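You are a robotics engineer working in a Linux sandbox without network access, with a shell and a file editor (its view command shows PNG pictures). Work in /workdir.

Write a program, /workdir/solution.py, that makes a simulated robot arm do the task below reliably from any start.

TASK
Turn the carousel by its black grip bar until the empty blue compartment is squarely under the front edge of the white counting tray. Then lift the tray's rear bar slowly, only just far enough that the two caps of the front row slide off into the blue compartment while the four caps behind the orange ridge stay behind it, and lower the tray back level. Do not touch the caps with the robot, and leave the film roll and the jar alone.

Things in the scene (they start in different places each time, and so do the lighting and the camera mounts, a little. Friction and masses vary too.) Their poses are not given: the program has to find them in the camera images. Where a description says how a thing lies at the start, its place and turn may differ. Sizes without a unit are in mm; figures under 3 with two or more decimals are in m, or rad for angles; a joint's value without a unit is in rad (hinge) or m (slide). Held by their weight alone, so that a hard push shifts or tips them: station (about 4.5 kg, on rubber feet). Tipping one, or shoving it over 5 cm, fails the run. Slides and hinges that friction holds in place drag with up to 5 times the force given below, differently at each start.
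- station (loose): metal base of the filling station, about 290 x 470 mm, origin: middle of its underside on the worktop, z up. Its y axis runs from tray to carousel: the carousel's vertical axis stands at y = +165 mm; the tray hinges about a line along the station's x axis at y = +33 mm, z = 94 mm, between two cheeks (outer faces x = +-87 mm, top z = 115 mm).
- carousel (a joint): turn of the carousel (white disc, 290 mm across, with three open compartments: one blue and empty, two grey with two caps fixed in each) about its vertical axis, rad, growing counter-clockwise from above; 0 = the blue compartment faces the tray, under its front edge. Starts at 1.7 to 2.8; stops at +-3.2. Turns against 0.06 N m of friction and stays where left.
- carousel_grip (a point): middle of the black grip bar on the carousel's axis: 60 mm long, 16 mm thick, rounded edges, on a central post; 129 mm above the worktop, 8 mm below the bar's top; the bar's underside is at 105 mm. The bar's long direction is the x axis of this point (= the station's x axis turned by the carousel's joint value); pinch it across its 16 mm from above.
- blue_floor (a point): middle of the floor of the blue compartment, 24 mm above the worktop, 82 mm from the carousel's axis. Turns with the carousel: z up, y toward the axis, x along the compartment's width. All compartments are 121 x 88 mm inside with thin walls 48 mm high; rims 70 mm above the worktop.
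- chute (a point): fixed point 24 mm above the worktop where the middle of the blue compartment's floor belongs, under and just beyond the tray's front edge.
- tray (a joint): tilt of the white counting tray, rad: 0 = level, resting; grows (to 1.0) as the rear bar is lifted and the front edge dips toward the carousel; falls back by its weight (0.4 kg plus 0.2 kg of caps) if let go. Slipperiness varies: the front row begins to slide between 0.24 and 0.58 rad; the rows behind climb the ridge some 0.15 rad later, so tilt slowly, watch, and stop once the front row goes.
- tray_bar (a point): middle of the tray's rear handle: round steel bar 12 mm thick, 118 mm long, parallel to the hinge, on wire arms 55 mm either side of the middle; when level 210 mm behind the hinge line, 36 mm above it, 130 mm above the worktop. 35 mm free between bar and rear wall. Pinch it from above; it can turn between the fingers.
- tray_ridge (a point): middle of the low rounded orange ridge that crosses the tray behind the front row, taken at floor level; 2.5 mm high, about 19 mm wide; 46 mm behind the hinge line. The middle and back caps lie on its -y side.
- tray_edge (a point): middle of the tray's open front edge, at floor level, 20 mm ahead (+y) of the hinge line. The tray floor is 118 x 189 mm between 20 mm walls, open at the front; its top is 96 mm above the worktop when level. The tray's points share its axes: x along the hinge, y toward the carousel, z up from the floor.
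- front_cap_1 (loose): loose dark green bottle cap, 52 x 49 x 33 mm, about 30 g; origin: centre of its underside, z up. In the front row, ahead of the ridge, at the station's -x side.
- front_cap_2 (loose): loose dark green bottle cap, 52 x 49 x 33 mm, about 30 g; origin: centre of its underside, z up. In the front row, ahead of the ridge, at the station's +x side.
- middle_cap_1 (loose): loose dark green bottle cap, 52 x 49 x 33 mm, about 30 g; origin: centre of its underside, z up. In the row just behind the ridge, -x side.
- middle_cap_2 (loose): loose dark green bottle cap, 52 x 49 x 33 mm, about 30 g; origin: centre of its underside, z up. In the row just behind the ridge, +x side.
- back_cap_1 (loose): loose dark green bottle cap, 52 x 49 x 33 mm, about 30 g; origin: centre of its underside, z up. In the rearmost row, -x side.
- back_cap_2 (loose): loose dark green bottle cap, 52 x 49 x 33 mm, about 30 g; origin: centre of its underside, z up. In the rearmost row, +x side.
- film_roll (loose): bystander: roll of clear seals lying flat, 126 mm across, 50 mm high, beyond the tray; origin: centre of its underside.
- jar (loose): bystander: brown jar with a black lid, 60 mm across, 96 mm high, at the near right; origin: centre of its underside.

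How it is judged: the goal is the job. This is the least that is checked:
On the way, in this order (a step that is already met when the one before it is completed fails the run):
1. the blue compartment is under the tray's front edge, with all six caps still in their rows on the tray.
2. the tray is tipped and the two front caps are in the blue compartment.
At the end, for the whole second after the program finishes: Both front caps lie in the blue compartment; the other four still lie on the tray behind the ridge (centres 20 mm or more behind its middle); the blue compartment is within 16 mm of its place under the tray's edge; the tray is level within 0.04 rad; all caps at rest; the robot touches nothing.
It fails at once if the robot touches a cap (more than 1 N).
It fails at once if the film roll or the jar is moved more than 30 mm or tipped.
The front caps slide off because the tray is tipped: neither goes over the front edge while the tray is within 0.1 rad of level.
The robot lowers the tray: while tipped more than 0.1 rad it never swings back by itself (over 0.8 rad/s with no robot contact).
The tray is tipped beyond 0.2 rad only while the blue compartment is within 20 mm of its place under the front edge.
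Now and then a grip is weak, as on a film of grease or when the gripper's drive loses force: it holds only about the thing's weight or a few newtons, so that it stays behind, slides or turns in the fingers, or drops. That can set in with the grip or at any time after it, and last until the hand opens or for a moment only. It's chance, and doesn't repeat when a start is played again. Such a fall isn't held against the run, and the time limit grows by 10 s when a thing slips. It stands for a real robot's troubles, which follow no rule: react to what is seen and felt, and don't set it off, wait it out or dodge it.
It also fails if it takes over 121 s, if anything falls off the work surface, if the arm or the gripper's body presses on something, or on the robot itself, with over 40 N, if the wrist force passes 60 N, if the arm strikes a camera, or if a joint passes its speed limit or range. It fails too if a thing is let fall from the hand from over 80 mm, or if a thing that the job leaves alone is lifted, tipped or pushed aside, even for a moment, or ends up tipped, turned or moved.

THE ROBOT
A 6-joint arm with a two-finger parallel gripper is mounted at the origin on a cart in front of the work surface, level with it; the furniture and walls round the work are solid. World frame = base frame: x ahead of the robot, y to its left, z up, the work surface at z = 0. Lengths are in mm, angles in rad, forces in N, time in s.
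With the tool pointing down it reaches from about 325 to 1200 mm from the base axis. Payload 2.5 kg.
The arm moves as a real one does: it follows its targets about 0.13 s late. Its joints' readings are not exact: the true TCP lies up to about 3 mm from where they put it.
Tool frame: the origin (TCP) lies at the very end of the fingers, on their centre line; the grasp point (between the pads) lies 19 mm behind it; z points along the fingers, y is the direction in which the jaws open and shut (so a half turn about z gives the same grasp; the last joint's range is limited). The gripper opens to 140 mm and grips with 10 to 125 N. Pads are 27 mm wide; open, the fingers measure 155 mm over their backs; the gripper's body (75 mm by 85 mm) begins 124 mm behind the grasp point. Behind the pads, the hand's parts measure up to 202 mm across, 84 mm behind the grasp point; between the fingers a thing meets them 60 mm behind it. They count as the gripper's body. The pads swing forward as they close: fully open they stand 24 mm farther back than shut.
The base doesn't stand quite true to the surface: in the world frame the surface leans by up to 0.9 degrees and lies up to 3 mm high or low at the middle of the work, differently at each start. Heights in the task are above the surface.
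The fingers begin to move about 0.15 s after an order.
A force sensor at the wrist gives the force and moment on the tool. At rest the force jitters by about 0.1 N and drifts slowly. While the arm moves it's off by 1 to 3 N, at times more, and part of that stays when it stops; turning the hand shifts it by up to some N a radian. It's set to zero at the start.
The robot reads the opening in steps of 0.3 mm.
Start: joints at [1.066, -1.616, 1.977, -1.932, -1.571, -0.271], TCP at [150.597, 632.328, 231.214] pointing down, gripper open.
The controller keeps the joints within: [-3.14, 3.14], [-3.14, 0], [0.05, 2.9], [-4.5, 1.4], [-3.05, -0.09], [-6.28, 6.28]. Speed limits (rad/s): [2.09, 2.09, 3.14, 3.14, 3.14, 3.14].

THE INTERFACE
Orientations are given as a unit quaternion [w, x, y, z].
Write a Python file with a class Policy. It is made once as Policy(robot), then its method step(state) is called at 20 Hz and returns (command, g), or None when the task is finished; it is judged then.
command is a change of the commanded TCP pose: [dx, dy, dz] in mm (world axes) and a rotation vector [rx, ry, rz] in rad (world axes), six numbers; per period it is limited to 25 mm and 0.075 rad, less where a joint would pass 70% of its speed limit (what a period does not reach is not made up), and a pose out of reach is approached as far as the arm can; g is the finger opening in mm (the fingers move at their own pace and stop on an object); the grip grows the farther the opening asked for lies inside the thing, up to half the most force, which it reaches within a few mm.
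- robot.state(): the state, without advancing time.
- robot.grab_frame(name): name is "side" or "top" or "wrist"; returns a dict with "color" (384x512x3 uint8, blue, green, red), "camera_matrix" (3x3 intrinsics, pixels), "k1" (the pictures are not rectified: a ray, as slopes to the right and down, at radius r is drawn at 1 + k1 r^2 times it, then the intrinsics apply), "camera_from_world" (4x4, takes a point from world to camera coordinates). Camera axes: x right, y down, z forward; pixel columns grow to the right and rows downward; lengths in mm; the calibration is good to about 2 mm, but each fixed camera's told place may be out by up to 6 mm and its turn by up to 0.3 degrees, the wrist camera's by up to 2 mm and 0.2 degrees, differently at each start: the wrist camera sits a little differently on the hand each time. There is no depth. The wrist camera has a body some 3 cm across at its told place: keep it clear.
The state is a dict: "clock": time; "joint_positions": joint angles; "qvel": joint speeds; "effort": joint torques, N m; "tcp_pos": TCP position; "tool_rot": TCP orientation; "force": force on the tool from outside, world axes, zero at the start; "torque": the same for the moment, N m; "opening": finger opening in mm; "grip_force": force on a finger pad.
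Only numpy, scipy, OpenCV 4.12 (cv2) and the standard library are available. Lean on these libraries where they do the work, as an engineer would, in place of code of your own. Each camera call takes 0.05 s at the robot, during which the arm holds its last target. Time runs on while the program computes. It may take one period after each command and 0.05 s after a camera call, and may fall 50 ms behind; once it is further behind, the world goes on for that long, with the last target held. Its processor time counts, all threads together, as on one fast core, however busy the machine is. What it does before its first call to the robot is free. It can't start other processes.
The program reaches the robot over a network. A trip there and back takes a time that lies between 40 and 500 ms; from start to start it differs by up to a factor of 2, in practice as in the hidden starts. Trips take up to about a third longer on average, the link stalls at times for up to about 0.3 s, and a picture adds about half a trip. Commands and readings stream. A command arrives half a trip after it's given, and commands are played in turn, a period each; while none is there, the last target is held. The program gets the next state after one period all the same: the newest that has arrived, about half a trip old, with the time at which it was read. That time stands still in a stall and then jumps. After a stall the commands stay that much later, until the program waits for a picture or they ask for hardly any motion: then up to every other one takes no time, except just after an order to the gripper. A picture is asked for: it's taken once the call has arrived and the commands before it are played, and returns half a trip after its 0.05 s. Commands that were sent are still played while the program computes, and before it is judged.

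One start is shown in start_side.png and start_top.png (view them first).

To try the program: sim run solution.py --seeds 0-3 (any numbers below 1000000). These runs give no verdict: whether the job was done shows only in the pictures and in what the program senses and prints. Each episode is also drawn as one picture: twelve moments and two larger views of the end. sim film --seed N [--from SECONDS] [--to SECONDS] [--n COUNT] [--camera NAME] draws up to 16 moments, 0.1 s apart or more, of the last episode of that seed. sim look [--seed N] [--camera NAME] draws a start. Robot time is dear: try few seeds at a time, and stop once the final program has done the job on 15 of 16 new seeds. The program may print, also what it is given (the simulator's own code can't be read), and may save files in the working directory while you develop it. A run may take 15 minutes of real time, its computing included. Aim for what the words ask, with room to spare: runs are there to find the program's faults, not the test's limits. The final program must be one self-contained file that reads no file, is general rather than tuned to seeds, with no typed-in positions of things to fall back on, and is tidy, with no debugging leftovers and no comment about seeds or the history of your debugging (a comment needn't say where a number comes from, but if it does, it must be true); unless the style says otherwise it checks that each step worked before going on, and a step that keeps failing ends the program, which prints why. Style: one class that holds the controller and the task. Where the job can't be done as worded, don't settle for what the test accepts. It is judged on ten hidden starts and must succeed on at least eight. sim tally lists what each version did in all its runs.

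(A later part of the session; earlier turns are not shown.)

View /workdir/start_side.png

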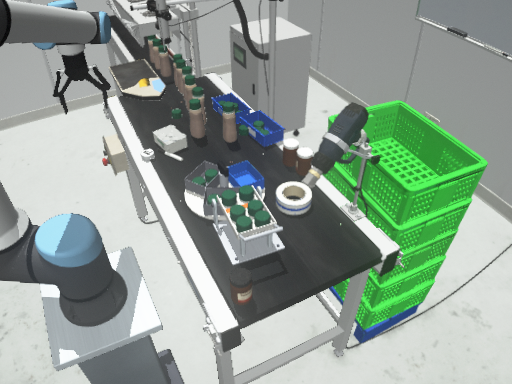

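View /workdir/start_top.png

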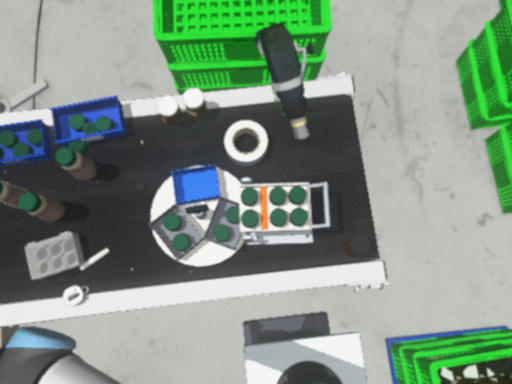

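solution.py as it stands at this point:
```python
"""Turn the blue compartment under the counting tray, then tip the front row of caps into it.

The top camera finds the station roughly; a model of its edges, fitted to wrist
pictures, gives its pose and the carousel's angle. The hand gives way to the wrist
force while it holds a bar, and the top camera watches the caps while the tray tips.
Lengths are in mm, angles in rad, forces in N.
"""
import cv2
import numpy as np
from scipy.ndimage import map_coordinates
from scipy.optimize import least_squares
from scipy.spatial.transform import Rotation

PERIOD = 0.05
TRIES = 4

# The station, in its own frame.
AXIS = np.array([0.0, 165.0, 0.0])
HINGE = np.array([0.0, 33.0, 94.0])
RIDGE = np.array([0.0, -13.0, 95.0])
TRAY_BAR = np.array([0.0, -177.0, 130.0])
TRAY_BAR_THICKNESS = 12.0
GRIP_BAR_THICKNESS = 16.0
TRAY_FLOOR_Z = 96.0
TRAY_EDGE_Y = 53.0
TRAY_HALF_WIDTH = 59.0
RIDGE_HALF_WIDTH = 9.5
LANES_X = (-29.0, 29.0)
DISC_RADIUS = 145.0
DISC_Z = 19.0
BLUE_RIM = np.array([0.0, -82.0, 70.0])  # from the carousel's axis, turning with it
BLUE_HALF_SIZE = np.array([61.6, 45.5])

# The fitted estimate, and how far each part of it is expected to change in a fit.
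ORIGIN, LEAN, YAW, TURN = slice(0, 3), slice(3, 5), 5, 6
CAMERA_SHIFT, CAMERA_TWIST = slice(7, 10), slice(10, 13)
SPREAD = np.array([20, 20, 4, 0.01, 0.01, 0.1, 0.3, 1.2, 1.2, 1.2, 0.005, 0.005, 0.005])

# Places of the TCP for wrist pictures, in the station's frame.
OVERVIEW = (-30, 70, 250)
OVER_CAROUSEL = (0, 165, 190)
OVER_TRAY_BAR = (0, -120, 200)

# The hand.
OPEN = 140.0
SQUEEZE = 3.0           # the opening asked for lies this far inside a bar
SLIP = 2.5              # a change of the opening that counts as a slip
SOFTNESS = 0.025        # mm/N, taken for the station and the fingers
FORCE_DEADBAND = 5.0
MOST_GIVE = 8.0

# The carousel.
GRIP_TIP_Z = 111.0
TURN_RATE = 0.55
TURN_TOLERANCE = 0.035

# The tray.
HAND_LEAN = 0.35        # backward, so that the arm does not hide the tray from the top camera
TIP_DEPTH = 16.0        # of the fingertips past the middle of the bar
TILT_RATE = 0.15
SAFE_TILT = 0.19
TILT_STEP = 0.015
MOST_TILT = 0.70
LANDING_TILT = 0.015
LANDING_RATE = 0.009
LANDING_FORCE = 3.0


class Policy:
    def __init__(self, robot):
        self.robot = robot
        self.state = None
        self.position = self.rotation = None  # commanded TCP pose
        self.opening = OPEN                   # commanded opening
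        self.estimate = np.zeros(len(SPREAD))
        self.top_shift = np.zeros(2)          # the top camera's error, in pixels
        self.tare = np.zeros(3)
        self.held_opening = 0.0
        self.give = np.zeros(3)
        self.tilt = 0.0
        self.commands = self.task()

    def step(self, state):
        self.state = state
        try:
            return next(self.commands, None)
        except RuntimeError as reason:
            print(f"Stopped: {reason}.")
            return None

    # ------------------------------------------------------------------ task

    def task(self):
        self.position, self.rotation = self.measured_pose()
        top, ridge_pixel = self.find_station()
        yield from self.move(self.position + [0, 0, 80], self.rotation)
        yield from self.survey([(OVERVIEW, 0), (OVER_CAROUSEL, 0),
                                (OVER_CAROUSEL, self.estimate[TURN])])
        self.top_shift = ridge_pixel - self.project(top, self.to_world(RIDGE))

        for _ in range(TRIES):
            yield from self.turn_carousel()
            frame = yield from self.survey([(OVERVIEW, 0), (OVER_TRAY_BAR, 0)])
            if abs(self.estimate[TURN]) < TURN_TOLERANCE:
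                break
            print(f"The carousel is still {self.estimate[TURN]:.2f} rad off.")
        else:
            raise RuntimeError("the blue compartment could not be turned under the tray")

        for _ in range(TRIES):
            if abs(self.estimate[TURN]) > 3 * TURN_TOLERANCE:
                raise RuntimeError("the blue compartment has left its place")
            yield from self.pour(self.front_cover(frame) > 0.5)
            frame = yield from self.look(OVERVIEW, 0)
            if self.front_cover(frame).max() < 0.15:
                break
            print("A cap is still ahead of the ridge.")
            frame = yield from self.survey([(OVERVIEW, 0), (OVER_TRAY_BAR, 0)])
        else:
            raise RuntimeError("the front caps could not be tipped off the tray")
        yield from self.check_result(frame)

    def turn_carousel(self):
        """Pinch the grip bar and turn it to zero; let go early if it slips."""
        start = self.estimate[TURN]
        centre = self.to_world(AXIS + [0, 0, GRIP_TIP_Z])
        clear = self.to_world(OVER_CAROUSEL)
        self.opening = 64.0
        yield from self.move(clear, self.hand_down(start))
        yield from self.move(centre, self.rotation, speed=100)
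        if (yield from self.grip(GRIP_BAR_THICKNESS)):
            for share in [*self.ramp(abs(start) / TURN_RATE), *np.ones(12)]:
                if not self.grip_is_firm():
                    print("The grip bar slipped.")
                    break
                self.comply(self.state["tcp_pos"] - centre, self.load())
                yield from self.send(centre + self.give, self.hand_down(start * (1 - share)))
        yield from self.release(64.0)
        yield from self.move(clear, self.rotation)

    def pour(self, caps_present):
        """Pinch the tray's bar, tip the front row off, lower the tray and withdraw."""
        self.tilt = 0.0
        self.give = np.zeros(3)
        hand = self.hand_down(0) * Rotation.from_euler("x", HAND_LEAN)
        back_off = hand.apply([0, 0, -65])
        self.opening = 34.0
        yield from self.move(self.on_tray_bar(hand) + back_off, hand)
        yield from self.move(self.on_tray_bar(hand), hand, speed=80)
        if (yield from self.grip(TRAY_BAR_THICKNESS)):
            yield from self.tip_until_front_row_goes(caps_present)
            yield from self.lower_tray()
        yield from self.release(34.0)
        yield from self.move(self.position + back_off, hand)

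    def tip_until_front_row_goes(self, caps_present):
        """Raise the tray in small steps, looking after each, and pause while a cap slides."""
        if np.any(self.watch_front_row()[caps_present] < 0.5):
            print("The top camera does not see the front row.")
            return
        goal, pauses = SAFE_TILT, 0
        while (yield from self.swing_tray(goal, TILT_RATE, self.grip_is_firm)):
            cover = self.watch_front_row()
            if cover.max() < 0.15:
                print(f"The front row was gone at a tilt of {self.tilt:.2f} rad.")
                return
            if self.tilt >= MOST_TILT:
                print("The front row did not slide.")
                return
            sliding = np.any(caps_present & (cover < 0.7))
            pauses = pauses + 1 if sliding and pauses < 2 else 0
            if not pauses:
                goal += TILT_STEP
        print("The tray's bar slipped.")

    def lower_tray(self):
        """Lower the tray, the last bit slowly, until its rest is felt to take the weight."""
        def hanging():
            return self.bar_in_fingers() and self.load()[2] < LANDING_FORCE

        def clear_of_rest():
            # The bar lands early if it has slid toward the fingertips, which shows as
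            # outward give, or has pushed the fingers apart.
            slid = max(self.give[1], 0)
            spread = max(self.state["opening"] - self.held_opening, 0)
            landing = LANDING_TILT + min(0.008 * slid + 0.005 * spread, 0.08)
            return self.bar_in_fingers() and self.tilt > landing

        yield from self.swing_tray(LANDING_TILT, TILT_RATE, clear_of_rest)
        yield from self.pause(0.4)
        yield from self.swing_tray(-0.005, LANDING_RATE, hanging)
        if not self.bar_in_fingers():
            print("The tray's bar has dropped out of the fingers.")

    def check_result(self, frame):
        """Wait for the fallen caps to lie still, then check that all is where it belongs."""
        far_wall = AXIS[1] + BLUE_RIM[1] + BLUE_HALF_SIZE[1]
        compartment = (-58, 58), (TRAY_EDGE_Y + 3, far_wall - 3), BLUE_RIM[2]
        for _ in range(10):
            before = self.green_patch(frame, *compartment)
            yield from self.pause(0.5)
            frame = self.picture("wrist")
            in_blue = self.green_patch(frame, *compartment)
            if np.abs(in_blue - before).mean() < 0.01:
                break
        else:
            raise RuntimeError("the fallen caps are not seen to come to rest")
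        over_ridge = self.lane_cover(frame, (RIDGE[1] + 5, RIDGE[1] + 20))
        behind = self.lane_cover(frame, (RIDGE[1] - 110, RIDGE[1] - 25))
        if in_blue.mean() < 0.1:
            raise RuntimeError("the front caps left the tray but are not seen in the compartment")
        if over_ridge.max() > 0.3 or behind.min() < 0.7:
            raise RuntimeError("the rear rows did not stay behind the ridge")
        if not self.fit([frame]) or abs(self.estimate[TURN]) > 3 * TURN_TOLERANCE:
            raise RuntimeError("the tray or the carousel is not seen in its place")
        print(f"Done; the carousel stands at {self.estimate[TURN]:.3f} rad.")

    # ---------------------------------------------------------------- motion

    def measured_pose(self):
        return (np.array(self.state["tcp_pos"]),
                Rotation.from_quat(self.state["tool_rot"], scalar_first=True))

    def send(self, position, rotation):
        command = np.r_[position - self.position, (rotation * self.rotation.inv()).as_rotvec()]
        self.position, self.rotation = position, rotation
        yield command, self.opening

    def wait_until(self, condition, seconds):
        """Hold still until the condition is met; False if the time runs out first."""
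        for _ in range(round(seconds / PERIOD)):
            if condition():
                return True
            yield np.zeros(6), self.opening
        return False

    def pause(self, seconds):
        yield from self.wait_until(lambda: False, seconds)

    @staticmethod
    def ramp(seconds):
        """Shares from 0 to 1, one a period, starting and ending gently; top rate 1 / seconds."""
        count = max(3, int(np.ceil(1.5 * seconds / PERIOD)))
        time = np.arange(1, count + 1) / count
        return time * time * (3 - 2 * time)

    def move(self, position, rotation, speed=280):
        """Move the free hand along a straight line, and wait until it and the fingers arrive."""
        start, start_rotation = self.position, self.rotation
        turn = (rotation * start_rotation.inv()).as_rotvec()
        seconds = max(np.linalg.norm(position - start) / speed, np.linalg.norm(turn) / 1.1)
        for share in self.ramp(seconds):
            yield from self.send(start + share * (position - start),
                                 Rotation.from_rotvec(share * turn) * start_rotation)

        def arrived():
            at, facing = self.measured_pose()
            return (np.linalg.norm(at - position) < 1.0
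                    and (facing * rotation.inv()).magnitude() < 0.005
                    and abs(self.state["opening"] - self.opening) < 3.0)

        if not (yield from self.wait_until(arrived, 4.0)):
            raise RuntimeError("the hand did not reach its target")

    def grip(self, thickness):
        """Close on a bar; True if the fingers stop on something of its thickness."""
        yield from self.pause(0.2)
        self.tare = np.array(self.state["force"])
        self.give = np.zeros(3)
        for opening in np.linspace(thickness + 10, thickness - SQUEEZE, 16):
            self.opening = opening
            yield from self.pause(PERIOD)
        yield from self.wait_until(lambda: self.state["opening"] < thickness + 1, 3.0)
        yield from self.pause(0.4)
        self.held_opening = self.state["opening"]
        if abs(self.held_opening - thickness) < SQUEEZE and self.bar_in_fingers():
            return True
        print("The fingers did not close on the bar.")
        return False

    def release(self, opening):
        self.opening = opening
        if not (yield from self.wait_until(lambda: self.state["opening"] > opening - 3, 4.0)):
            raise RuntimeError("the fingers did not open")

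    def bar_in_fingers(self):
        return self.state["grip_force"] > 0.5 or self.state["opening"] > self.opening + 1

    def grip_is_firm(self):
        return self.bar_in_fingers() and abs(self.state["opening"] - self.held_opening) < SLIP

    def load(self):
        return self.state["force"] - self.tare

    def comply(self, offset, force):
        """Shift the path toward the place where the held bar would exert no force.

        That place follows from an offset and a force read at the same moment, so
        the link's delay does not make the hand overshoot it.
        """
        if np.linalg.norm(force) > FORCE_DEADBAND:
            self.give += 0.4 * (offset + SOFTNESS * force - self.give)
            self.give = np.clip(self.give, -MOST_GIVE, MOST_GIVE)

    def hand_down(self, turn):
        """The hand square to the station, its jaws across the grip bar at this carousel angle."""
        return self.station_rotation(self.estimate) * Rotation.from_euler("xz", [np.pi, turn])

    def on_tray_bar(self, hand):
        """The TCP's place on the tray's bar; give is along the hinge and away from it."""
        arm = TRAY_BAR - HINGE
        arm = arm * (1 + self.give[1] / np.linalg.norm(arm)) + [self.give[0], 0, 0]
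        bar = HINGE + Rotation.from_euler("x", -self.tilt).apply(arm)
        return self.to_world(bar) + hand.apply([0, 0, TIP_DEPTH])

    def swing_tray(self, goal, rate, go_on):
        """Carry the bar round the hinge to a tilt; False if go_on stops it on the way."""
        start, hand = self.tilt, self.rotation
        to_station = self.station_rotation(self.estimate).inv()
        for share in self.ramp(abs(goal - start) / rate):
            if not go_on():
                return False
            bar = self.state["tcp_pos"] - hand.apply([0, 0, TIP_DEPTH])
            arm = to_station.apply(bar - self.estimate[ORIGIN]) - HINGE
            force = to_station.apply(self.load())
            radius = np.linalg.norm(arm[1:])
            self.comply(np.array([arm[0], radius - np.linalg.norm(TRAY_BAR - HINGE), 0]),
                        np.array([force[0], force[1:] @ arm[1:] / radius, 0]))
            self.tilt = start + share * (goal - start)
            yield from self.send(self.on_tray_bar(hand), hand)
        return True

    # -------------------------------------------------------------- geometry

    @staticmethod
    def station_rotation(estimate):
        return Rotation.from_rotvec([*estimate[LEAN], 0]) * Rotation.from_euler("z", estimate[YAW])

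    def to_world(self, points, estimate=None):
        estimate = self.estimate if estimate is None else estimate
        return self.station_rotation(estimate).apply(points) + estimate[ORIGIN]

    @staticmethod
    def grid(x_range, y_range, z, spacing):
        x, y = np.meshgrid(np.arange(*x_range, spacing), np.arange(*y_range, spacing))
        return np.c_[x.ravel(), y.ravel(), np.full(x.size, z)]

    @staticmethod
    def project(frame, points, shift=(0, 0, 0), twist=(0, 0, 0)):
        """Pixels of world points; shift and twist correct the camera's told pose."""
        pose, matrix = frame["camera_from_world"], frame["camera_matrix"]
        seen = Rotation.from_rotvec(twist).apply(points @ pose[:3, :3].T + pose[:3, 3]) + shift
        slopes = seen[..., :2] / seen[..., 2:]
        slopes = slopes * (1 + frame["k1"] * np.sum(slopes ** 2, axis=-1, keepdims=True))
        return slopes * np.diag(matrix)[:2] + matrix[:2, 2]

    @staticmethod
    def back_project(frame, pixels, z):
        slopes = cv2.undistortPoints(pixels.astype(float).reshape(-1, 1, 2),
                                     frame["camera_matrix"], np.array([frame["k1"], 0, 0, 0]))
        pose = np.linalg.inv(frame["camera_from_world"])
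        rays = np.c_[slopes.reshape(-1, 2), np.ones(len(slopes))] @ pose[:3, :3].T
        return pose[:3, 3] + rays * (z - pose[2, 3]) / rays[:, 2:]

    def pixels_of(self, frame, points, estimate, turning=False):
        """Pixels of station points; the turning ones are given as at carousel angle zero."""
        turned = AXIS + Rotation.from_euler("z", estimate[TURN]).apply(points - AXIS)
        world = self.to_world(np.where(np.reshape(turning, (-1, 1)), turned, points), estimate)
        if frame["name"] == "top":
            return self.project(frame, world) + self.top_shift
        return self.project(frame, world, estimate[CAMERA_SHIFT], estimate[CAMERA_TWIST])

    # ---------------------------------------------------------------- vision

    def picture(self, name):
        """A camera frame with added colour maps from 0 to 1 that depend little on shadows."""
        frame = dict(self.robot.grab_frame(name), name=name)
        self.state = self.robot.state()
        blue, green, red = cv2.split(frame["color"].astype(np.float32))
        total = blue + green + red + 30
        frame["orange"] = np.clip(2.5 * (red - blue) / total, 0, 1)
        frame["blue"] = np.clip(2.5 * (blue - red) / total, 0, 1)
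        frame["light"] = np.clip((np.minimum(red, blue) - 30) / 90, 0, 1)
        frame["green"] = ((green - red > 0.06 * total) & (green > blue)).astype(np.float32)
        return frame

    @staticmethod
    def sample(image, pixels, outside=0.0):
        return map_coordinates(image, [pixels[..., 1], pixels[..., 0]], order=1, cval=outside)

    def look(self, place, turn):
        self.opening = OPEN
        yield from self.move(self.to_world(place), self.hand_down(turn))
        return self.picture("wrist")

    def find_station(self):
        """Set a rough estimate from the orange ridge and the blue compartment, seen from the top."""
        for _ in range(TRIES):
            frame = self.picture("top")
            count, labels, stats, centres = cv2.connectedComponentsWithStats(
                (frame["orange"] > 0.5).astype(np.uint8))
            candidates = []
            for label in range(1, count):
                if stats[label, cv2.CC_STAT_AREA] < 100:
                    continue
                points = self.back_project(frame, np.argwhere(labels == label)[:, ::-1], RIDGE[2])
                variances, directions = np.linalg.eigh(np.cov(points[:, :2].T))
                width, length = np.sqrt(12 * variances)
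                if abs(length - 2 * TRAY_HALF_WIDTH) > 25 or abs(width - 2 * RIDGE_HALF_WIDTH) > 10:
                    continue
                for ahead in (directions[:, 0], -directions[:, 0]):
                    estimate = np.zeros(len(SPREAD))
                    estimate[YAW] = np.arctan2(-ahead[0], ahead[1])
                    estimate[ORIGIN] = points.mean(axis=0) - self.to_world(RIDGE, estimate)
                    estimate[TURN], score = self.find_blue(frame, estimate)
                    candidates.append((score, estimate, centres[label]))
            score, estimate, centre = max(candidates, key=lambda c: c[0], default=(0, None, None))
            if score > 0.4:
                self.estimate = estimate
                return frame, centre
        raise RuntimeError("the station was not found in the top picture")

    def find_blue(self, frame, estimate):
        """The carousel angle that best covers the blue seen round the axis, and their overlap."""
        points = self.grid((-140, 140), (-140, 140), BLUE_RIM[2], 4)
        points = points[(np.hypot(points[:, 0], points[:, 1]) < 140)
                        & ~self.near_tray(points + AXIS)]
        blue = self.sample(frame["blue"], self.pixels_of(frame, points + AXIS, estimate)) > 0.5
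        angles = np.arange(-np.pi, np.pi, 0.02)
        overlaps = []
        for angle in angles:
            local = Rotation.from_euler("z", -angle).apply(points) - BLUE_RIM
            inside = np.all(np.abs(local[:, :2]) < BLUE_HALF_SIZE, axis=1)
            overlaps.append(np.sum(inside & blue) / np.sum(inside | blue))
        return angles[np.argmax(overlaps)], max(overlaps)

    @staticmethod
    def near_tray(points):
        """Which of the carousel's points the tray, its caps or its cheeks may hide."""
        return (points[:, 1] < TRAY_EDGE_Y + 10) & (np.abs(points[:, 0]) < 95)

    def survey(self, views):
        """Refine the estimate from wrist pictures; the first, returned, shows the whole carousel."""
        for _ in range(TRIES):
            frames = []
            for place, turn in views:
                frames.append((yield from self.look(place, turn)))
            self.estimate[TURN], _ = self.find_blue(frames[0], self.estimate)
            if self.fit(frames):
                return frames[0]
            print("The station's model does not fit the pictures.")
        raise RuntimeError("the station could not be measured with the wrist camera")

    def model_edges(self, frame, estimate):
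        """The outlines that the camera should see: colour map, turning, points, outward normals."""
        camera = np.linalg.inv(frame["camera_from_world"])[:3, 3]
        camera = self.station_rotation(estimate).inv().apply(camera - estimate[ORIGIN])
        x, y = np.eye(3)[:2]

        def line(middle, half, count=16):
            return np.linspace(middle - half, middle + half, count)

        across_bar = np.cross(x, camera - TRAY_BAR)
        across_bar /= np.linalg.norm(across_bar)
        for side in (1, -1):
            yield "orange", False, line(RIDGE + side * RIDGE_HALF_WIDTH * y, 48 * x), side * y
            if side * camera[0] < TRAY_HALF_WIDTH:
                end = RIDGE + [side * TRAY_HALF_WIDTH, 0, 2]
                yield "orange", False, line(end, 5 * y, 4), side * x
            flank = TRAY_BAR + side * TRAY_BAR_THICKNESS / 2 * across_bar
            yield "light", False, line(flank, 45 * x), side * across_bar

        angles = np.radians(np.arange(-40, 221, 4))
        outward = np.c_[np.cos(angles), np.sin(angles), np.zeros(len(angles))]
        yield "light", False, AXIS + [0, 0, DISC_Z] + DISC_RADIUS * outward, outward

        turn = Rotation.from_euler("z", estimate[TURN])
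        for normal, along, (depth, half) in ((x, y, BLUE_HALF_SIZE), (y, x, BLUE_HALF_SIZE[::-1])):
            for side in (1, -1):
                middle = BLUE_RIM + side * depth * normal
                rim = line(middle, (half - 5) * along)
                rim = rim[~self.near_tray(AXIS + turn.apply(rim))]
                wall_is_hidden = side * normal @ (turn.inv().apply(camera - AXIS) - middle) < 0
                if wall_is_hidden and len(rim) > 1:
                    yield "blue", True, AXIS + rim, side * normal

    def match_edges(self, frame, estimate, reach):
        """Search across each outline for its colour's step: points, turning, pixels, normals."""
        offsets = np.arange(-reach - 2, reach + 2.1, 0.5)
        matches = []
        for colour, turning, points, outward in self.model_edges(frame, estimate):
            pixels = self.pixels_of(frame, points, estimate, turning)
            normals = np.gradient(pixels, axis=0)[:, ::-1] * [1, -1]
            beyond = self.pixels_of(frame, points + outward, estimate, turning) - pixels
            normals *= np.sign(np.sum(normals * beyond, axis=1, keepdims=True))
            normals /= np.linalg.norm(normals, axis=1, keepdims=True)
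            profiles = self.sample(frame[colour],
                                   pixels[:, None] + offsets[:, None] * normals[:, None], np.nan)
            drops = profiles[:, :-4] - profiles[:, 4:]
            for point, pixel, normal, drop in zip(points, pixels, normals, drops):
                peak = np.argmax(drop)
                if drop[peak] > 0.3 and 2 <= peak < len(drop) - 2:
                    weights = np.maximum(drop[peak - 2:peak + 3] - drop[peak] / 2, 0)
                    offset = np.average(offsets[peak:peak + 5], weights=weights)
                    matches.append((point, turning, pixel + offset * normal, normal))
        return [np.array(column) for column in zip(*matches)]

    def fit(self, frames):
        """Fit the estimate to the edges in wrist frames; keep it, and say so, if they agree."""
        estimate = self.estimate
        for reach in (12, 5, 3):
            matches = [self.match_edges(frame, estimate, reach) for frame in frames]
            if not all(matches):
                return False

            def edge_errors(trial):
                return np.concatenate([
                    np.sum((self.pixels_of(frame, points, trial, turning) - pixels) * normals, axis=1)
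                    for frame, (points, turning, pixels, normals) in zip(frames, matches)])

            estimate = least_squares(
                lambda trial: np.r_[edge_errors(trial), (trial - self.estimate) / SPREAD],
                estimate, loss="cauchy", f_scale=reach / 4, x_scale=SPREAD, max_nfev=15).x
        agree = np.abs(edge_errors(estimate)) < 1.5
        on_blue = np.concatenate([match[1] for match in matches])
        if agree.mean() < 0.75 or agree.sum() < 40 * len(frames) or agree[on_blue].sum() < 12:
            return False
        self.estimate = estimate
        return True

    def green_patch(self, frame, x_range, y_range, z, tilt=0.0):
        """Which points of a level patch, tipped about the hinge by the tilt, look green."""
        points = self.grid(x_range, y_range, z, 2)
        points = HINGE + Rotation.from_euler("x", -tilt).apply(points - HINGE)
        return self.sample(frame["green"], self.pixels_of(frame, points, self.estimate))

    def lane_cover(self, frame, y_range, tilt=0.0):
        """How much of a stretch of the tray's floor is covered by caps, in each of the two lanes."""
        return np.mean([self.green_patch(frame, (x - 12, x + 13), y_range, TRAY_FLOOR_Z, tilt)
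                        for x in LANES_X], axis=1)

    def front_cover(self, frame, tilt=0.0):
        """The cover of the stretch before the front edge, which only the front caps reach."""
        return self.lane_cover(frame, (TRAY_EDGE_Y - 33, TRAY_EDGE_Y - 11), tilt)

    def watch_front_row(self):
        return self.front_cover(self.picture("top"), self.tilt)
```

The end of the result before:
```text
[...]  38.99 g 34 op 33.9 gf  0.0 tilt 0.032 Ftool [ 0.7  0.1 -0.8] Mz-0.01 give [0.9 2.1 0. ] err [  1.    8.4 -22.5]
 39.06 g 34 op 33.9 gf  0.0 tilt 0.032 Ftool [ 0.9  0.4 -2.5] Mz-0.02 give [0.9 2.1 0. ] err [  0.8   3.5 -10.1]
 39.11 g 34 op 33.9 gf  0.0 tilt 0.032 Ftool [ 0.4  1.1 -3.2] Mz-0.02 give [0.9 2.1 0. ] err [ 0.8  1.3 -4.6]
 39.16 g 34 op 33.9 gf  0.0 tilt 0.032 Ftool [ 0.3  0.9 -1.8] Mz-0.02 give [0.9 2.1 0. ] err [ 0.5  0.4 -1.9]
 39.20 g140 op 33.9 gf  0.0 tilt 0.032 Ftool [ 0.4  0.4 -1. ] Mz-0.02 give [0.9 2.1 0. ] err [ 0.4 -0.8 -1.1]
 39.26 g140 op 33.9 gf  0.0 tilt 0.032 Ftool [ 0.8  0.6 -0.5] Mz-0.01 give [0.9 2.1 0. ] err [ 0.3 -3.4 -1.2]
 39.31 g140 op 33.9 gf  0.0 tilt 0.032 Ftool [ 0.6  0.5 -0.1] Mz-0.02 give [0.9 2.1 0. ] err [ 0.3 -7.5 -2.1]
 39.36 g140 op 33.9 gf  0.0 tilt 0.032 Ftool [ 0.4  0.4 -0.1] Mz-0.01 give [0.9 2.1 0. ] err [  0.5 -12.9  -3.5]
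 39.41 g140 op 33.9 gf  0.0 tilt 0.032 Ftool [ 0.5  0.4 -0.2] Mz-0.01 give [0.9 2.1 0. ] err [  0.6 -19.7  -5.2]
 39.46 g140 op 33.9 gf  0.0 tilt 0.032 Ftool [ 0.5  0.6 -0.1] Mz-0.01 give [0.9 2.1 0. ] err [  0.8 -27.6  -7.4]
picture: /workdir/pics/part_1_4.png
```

```bash
cd /workdir; python3 - <<'E'
s=open('solution.py').read()
old=s[s.index('        def clear_of_rest():'):s.index('        yield from self.pause(0.4)\n        yield from self.swing_tray(-0.005')]
s=s.replace(old,'''        yield from self.swing_tray(min(self.tilt, LANDING_TILT), TILT_RATE, self.bar_in_fingers)
''')
s=s.replace("LANDING_TILT = 0.015\nLANDING_RATE = 0.009\nLANDING_FORCE = 3.0\n","BAR_PLAY = 0.095        # tilt lost if the bar slides out to the fingertips\nLANDING_RATE = 0.01\nLANDING_FORCE = 3.0\n").replace("LANDING_TILT","BAR_PLAY")
s=s.replace("SAFE_TILT = 0.19\n","SAFE_TILT = 0.19        # no cap slides below this\n")
old=s[s.index('        """Shares from 0 to 1'):s.index('    def move(')]
s=s.replace(old,'''        """Shares from 0 to 1, one a period, starting and ending gently; top rate 1 / seconds."""
        ease = np.clip(seconds, 2 * PERIOD, 0.6)
        time = np.arange(PERIOD / 2, seconds + ease, PERIOD)
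        rates = np.minimum(np.minimum(time, time[::-1]), ease)
        return np.cumsum(rates) / rates.sum()

''')
s=s.replace("TURN_RATE = 0.55","TURN_RATE = 0.5")
s=s.replace("        self.tilt = 0.0\n        self.commands","        self.tilt = 0.0\n        self.safe_tilt = SAFE_TILT\n        self.commands")
s=s.replace("goal, pauses = SAFE_TILT, 0","goal, pauses = self.safe_tilt, 0")
s=s.replace("""            if not pauses:
                goal += TILT_STEP
""","""            if not pauses:
                goal += TILT_STEP
            self.safe_tilt = max(self.safe_tilt, self.tilt - BAR_PLAY)
""")
open('solution.py','w').write(s)
f=open('dev/fault.py').read(); open('dev/faulttail.py','w').write(f[f.index('_Q=Policy'):])
E
cat solution.py dev/logtail.py > dev/logged.py; cat dev/logged.py dev/faulttail.py > dev/fault.py
sim run dev/fault.py --seeds 4-5
```

```text
seed 4: ran (80.96 s, 0.38 s of it while the program computed)
  peaks (forces smoothed over 0.04 s; joint_speed as a share of its limit): {'wrist_N': 29.91, 'joint_speed': 0.49}
  printed:
    fit True 10.0 [480.997  64.47    4.47   -0.002   0.003  -0.16    2.373  -0.108  -1.903  -0.229  -0.003   0.001  -0.002]
    fit True 25.5 [479.816  65.584   4.06   -0.      0.002  -0.174   0.004  -0.111  -1.907  -0.193  -0.002   0.006  -0.015]
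    The tray's bar slipped.
    A cap is still ahead of the ridge.
    fit True 45.7 [482.365  75.572   4.459   0.001   0.001  -0.171   0.003  -0.137  -1.903  -0.228  -0.001   0.007  -0.015]
    The front row was gone at a tilt of 0.42 rad.
    inblue 0.337 change 0.0019
    fit True 79.4 [482.617  76.173   5.516  -0.003   0.003  -0.17    0.001  -0.14   -1.883  -0.311  -0.002   0.008  -0.015]
    Done; the carousel stands at 0.001 rad.
    0.000:1.0/1.0 0.190:1.0/1.0 0.340:1.0/1.0 0.355:1.0/1.0 0.370:1.0/1.0 0.385:1.0/1.0 0.400:1.0/1.0 0.415:0.0/0.0
    g 13 peakF 8.5 give [1.7 1.2 0.3] gf 38 op [14.4 14.4 15.7]
    g 9 peakF 40.0 give [1.1 2.6 0. ] gf 29 op [ 9.8 10.  40.1]
    /workdir/data/r_47417.pkl
seed 5: ran (84.28 s, 0.48 s of it while the program computed)
  peaks (forces smoothed over 0.04 s; joint_speed as a share of its limit): {'wrist_N': 26.18, 'joint_speed': 0.42}
  printed:
    fit True 9.8 [518.354  61.431   0.775   0.012  -0.005  -0.078   1.763  -0.069  -2.252  -0.149  -0.      0.003   0.001]
    fit True 24.5 [517.117  61.89    0.275   0.014  -0.006  -0.09    0.006  -0.07   -2.258  -0.105   0.001   0.006  -0.011]
    The tray's bar slipped.
    A cap is still ahead of the ridge.
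    fit True 49.7 [517.976  65.963   0.313   0.016  -0.007  -0.087   0.005  -0.084  -2.259  -0.109   0.001   0.007  -0.01 ]
    The front row was gone at a tilt of 0.37 rad.
    inblue 0.343 change 0.0033
    fit True 82.7 [518.28   66.403   1.643   0.012  -0.005  -0.087   0.002  -0.088  -2.236  -0.207   0.001   0.008  -0.01 ]
    Done; the carousel stands at 0.002 rad.
    0.000:1.0/1.0 0.190:1.0/1.0 0.295:1.0/1.0 0.310:1.0/1.0 0.325:1.0/1.0 0.340:1.0/1.0 0.355:1.0/1.0 0.370:0.0/0.1
    g 13 peakF 14.4 give [1.5 0.6 0.3] gf 38 op [14.4 14.4 16.5]
    g 9 peakF 31.1 give [0.9 2.5 0. ] gf 29 op [10. 10. 26.]
    /workdir/data/r_51587.pkl
seed 4 drawn, picture: /workdir/pics/film_22_4.png
seed 5 drawn, picture: /workdir/pics/film_22_5.png
2 run
```

```bash
cd /workdir; sed -n 1,290p solution.py; awk 'length>100' solution.py
```

```bash
cd /workdir; sim run solution.py --seeds 100-107
```

```text
"""Turn the blue compartment under the counting tray, then tip the front row of caps into it.

The top camera finds the station roughly; a model of its edges, fitted to wrist
pictures, gives its pose and the carousel's angle. The hand gives way to the wrist
force while it holds a bar, and the top camera watches the caps while the tray tips.
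Lengths are in mm, angles in rad, forces in N.
"""
import cv2
import numpy as np
from scipy.ndimage import map_coordinates
from scipy.optimize import least_squares
from scipy.spatial.transform import Rotation

PERIOD = 0.05
TRIES = 4

# The station, in its own frame.
AXIS = np.array([0.0, 165.0, 0.0])
HINGE = np.array([0.0, 33.0, 94.0])
RIDGE = np.array([0.0, -13.0, 95.0])
TRAY_BAR = np.array([0.0, -177.0, 130.0])
TRAY_BAR_THICKNESS = 12.0
GRIP_BAR_THICKNESS = 16.0
TRAY_FLOOR_Z = 96.0
TRAY_EDGE_Y = 53.0
TRAY_HALF_WIDTH = 59.0
RIDGE_HALF_WIDTH = 9.5
LANES_X = (-29.0, 29.0)
DISC_RADIUS = 145.0
DISC_Z = 19.0
BLUE_RIM = np.array([0.0, -82.0, 70.0])  # from the carousel's axis, turning with it
BLUE_HALF_SIZE = np.array([61.6, 45.5])

# The fitted estimate, and how far each part of it is expected to change in a fit.
ORIGIN, LEAN, YAW, TURN = slice(0, 3), slice(3, 5), 5, 6
CAMERA_SHIFT, CAMERA_TWIST = slice(7, 10), slice(10, 13)
SPREAD = np.array([20, 20, 4, 0.01, 0.01, 0.1, 0.3, 1.2, 1.2, 1.2, 0.005, 0.005, 0.005])

# Places of the TCP for wrist pictures, in the station's frame.
OVERVIEW = (-30, 70, 250)
OVER_CAROUSEL = (0, 165, 190)
OVER_TRAY_BAR = (0, -120, 200)

# The hand.
OPEN = 140.0
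SQUEEZE = 3.0           # the opening asked for lies this far inside a bar
SLIP = 2.5              # a change of the opening that counts as a slip
SOFTNESS = 0.025        # mm/N, taken for the station and the fingers
FORCE_DEADBAND = 5.0
MOST_GIVE = 8.0

# The carousel.
GRIP_TIP_Z = 111.0
TURN_RATE = 0.5
TURN_TOLERANCE = 0.035

# The tray.
HAND_LEAN = 0.35        # backward, so that the arm does not hide the tray from the top camera
TIP_DEPTH = 16.0        # of the fingertips past the middle of the bar
TILT_RATE = 0.15
SAFE_TILT = 0.19        # no cap slides below this
TILT_STEP = 0.015
MOST_TILT = 0.70
BAR_PLAY = 0.095        # tilt lost if the bar slides out to the fingertips
LANDING_RATE = 0.01
LANDING_FORCE = 3.0


class Policy:
    def __init__(self, robot):
        self.robot = robot
        self.state = None
        self.position = self.rotation = None  # commanded TCP pose
        self.opening = OPEN                   # commanded opening
        self.estimate = np.zeros(len(SPREAD))
        self.top_shift = np.zeros(2)          # the top camera's error, in pixels
        self.tare = np.zeros(3)
        self.held_opening = 0.0
        self.give = np.zeros(3)
        self.tilt = 0.0
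        self.safe_tilt = SAFE_TILT
        self.commands = self.task()

    def step(self, state):
        self.state = state
        try:
            return next(self.commands, None)
        except RuntimeError as reason:
            print(f"Stopped: {reason}.")
            return None

    # ------------------------------------------------------------------ task

    def task(self):
        self.position, self.rotation = self.measured_pose()
        top, ridge_pixel = self.find_station()
        yield from self.move(self.position + [0, 0, 80], self.rotation)
        yield from self.survey([(OVERVIEW, 0), (OVER_CAROUSEL, 0),
                                (OVER_CAROUSEL, self.estimate[TURN])])
        self.top_shift = ridge_pixel - self.project(top, self.to_world(RIDGE))

        for _ in range(TRIES):
            yield from self.turn_carousel()
            frame = yield from self.survey([(OVERVIEW, 0), (OVER_TRAY_BAR, 0)])
            if abs(self.estimate[TURN]) < TURN_TOLERANCE:
                break
            print(f"The carousel is still {self.estimate[TURN]:.2f} rad off.")
        else:
            raise RuntimeError("the blue compartment could not be turned under the tray")

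        for _ in range(TRIES):
            if abs(self.estimate[TURN]) > 3 * TURN_TOLERANCE:
                raise RuntimeError("the blue compartment has left its place")
            yield from self.pour(self.front_cover(frame) > 0.5)
            frame = yield from self.look(OVERVIEW, 0)
            if self.front_cover(frame).max() < 0.15:
                break
            print("A cap is still ahead of the ridge.")
            frame = yield from self.survey([(OVERVIEW, 0), (OVER_TRAY_BAR, 0)])
        else:
            raise RuntimeError("the front caps could not be tipped off the tray")
        yield from self.check_result(frame)

    def turn_carousel(self):
        """Pinch the grip bar and turn it to zero; let go early if it slips."""
        start = self.estimate[TURN]
        centre = self.to_world(AXIS + [0, 0, GRIP_TIP_Z])
        clear = self.to_world(OVER_CAROUSEL)
        self.opening = 64.0
        yield from self.move(clear, self.hand_down(start))
        yield from self.move(centre, self.rotation, speed=100)
        if (yield from self.grip(GRIP_BAR_THICKNESS)):
            for share in [*self.ramp(abs(start) / TURN_RATE), *np.ones(12)]:
                if not self.grip_is_firm():
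                    print("The grip bar slipped.")
                    break
                self.comply(self.state["tcp_pos"] - centre, self.load())
                yield from self.send(centre + self.give, self.hand_down(start * (1 - share)))
        yield from self.release(64.0)
        yield from self.move(clear, self.rotation)

    def pour(self, caps_present):
        """Pinch the tray's bar, tip the front row off, lower the tray and withdraw."""
        self.tilt = 0.0
        self.give = np.zeros(3)
        hand = self.hand_down(0) * Rotation.from_euler("x", HAND_LEAN)
        back_off = hand.apply([0, 0, -65])
        self.opening = 34.0
        yield from self.move(self.on_tray_bar(hand) + back_off, hand)
        yield from self.move(self.on_tray_bar(hand), hand, speed=80)
        if (yield from self.grip(TRAY_BAR_THICKNESS)):
            yield from self.tip_until_front_row_goes(caps_present)
            yield from self.lower_tray()
        yield from self.release(34.0)
        yield from self.move(self.position + back_off, hand)

    def tip_until_front_row_goes(self, caps_present):
        """Raise the tray in small steps, looking after each, and pause while a cap slides."""
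        if np.any(self.watch_front_row()[caps_present] < 0.5):
            print("The top camera does not see the front row.")
            return
        goal, pauses = self.safe_tilt, 0
        while (yield from self.swing_tray(goal, TILT_RATE, self.grip_is_firm)):
            cover = self.watch_front_row()
            if cover.max() < 0.15:
                print(f"The front row was gone at a tilt of {self.tilt:.2f} rad.")
                return
            if self.tilt >= MOST_TILT:
                print("The front row did not slide.")
                return
            sliding = np.any(caps_present & (cover < 0.7))
            pauses = pauses + 1 if sliding and pauses < 2 else 0
            if not pauses:
                goal += TILT_STEP
            self.safe_tilt = max(self.safe_tilt, self.tilt - BAR_PLAY)
        print("The tray's bar slipped.")

    def lower_tray(self):
        """Lower the tray, the last bit slowly, until its rest is felt to take the weight."""
        def hanging():
            return self.bar_in_fingers() and self.load()[2] < LANDING_FORCE

        yield from self.swing_tray(min(self.tilt, BAR_PLAY), TILT_RATE, self.bar_in_fingers)
        yield from self.pause(0.4)
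        yield from self.swing_tray(-0.005, LANDING_RATE, hanging)
        if not self.bar_in_fingers():
            print("The tray's bar has dropped out of the fingers.")

    def check_result(self, frame):
        """Wait for the fallen caps to lie still, then check that all is where it belongs."""
        far_wall = AXIS[1] + BLUE_RIM[1] + BLUE_HALF_SIZE[1]
        compartment = (-58, 58), (TRAY_EDGE_Y + 3, far_wall - 3), BLUE_RIM[2]
        for _ in range(10):
            before = self.green_patch(frame, *compartment)
            yield from self.pause(0.5)
            frame = self.picture("wrist")
            in_blue = self.green_patch(frame, *compartment)
            if np.abs(in_blue - before).mean() < 0.01:
                break
        else:
            raise RuntimeError("the fallen caps are not seen to come to rest")
        over_ridge = self.lane_cover(frame, (RIDGE[1] + 5, RIDGE[1] + 20))
        behind = self.lane_cover(frame, (RIDGE[1] - 110, RIDGE[1] - 25))
        if in_blue.mean() < 0.1:
            raise RuntimeError("the front caps left the tray but are not seen in the compartment")
        if over_ridge.max() > 0.3 or behind.min() < 0.7:
            raise RuntimeError("the rear rows did not stay behind the ridge")
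        if not self.fit([frame]) or abs(self.estimate[TURN]) > 3 * TURN_TOLERANCE:
            raise RuntimeError("the tray or the carousel is not seen in its place")
        print(f"Done; the carousel stands at {self.estimate[TURN]:.3f} rad.")

    # ---------------------------------------------------------------- motion

    def measured_pose(self):
        return (np.array(self.state["tcp_pos"]),
                Rotation.from_quat(self.state["tool_rot"], scalar_first=True))

    def send(self, position, rotation):
        command = np.r_[position - self.position, (rotation * self.rotation.inv()).as_rotvec()]
        self.position, self.rotation = position, rotation
        yield command, self.opening

    def wait_until(self, condition, seconds):
        """Hold still until the condition is met; False if the time runs out first."""
        for _ in range(round(seconds / PERIOD)):
            if condition():
                return True
            yield np.zeros(6), self.opening
        return False

    def pause(self, seconds):
        yield from self.wait_until(lambda: False, seconds)

    @staticmethod
    def ramp(seconds):
        """Shares from 0 to 1, one a period, starting and ending gently; top rate 1 / seconds."""
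        ease = np.clip(seconds, 2 * PERIOD, 0.6)
        time = np.arange(PERIOD / 2, seconds + ease, PERIOD)
        rates = np.minimum(np.minimum(time, time[::-1]), ease)
        return np.cumsum(rates) / rates.sum()

    def move(self, position, rotation, speed=280):
        """Move the free hand along a straight line, and wait until it and the fingers arrive."""
        start, start_rotation = self.position, self.rotation
        turn = (rotation * start_rotation.inv()).as_rotvec()
        seconds = max(np.linalg.norm(position - start) / speed, np.linalg.norm(turn) / 1.1)
        for share in self.ramp(seconds):
            yield from self.send(start + share * (position - start),
                                 Rotation.from_rotvec(share * turn) * start_rotation)

        def arrived():
            at, facing = self.measured_pose()
            return (np.linalg.norm(at - position) < 1.0
                    and (facing * rotation.inv()).magnitude() < 0.005
                    and abs(self.state["opening"] - self.opening) < 3.0)

        if not (yield from self.wait_until(arrived, 4.0)):
            raise RuntimeError("the hand did not reach its target")

    def grip(self, thickness):
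        """Close on a bar; True if the fingers stop on something of its thickness."""
        yield from self.pause(0.2)
        self.tare = np.array(self.state["force"])
        self.give = np.zeros(3)
        for opening in np.linspace(thickness + 10, thickness - SQUEEZE, 16):
            self.opening = opening
            yield from self.pause(PERIOD)
        yield from self.wait_until(lambda: self.state["opening"] < thickness + 1, 3.0)
        yield from self.pause(0.4)
        self.held_opening = self.state["opening"]
        if abs(self.held_opening - thickness) < SQUEEZE and self.bar_in_fingers():
            return True
        print("The fingers did not close on the bar.")
        return False

    def release(self, opening):
        self.opening = opening
        if not (yield from self.wait_until(lambda: self.state["opening"] > opening - 3, 4.0)):
            raise RuntimeError("the fingers did not open")

    def bar_in_fingers(self):
        return self.state["grip_force"] > 0.5 or self.state["opening"] > self.opening + 1

    def grip_is_firm(self):
        return self.bar_in_fingers() and abs(self.state["opening"] - self.held_opening) < SLIP

    def load(self):
        return self.state["force"] - self.tare

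    def comply(self, offset, force):
        """Set a rough estimate from the orange ridge and the blue compartment, seen from the top."""
        """Refine the estimate from wrist pictures; the first, returned, shows the whole carousel."""
                    np.sum((self.pixels_of(frame, points, trial, turning) - pixels) * normals, axis=1)
        """How much of a stretch of the tray's floor is covered by caps, in each of the two lanes."""
```

```text
seed 100: ran (64.27 s, 0.27 s of it while the program computed)
  peaks (forces smoothed over 0.04 s; joint_speed as a share of its limit): {'wrist_N': 16.33, 'joint_speed': 0.43}
  printed:
    The front row was gone at a tilt of 0.54 rad.
    Done; the carousel stands at 0.002 rad.
seed 101: ran (58.29 s, 0.18 s of it while the program computed)
  peaks (forces smoothed over 0.04 s; joint_speed as a share of its limit): {'wrist_N': 16.62, 'joint_speed': 0.46}
  printed:
    The front row was gone at a tilt of 0.34 rad.
    Done; the carousel stands at 0.002 rad.
seed 102: ran (57.02 s, 0.21 s of it while the program computed)
  peaks (forces smoothed over 0.04 s; joint_speed as a share of its limit): {'wrist_N': 18.92, 'joint_speed': 0.54}
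  printed:
    The front row was gone at a tilt of 0.33 rad.
    Done; the carousel stands at 0.004 rad.
seed 103: ran (67.52 s, 0.23 s of it while the program computed)
  peaks (forces smoothed over 0.04 s; joint_speed as a share of its limit): {'wrist_N': 19.57, 'joint_speed': 0.38}
  printed:
    The front row was gone at a tilt of 0.31 rad.
    Stopped: the fallen caps are not seen to come to rest.
seed 104: ran (60.28 s, 0.27 s of it while the program computed)
  peaks (forces smoothed over 0.04 s; joint_speed as a share of its limit): {'wrist_N': 15.2, 'joint_speed': 0.48}
  printed:
    The front row was gone at a tilt of 0.54 rad.
    Done; the carousel stands at 0.006 rad.
seed 105: ran (65.26 s, 0.27 s of it while the program computed)
  peaks (forces smoothed over 0.04 s; joint_speed as a share of its limit): {'wrist_N': 18.38, 'joint_speed': 0.44}
  printed:
    The front row was gone at a tilt of 0.52 rad.
    Done; the carousel stands at 0.003 rad.
seed 106: ran (58.78 s, 0.23 s of it while the program computed)
  peaks (forces smoothed over 0.04 s; joint_speed as a share of its limit): {'wrist_N': 15.88, 'joint_speed': 0.36}
  printed:
    The front row was gone at a tilt of 0.33 rad.
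    Done; the carousel stands at 0.002 rad.
seed 107: ran (57.46 s, 0.26 s of it while the program computed)
  peaks (forces smoothed over 0.04 s; joint_speed as a share of its limit): {'wrist_N': 15.33, 'joint_speed': 0.36}
  printed:
    The front row was gone at a tilt of 0.42 rad.
    Done; the carousel stands at -0.001 rad.
seed 100 drawn, picture: /workdir/pics/film_30_100.png
seed 101 drawn, picture: /workdir/pics/film_30_101.png
seed 102 drawn, picture: /workdir/pics/film_30_102.png
seed 103 drawn, picture: /workdir/pics/film_30_103.png
seed 104 drawn, picture: /workdir/pics/film_30_104.png
seed 105 drawn, picture: /workdir/pics/film_30_105.png
seed 106 drawn, picture: /workdir/pics/film_30_106.png
seed 107 drawn, picture: /workdir/pics/film_30_107.png
8 run
```

```bash
cd /workdir; sim film --seed 103 --from 56 --to 67.5 --n 12 --camera wrist
```

View /workdir/pics/film_30_103.png

```text
picture: /workdir/pics/part_2_103.png
```

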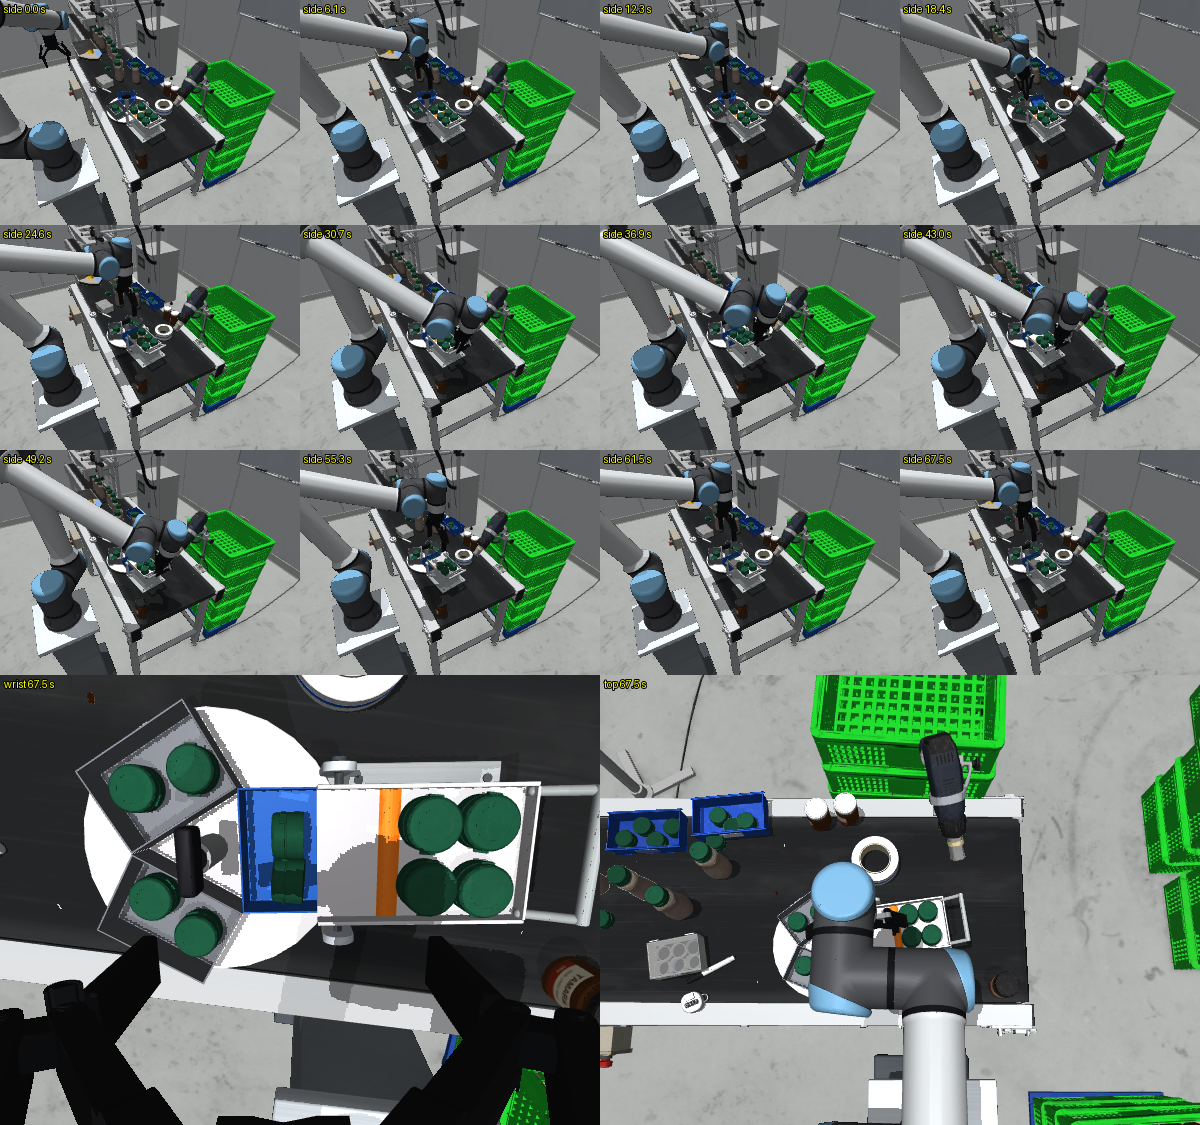

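View /workdir/pics/part_2_103.png

```bash
cd /workdir; python3 -c "
import cv2,numpy as np
im=cv2.imread('pics/part_2_103.png').astype(int)
t=[im[r*225:(r+1)*225,c*300:(c+1)*300][55:120,120:160] for r in range(3) for c in range(4)]
print([int((np.abs(a-t[-1]).max(2)>15).sum()) for a in t])"
```

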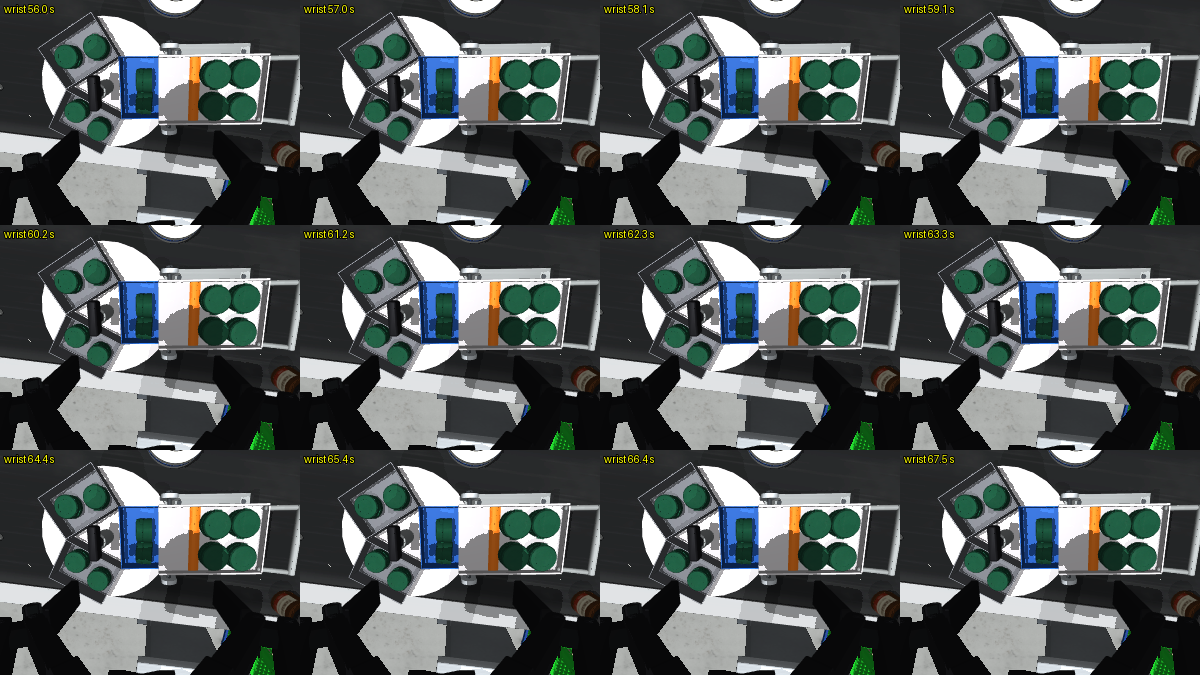

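```text
[72, 54, 2, 0, 0, 0, 0, 0, 0, 0, 0, 0]
```

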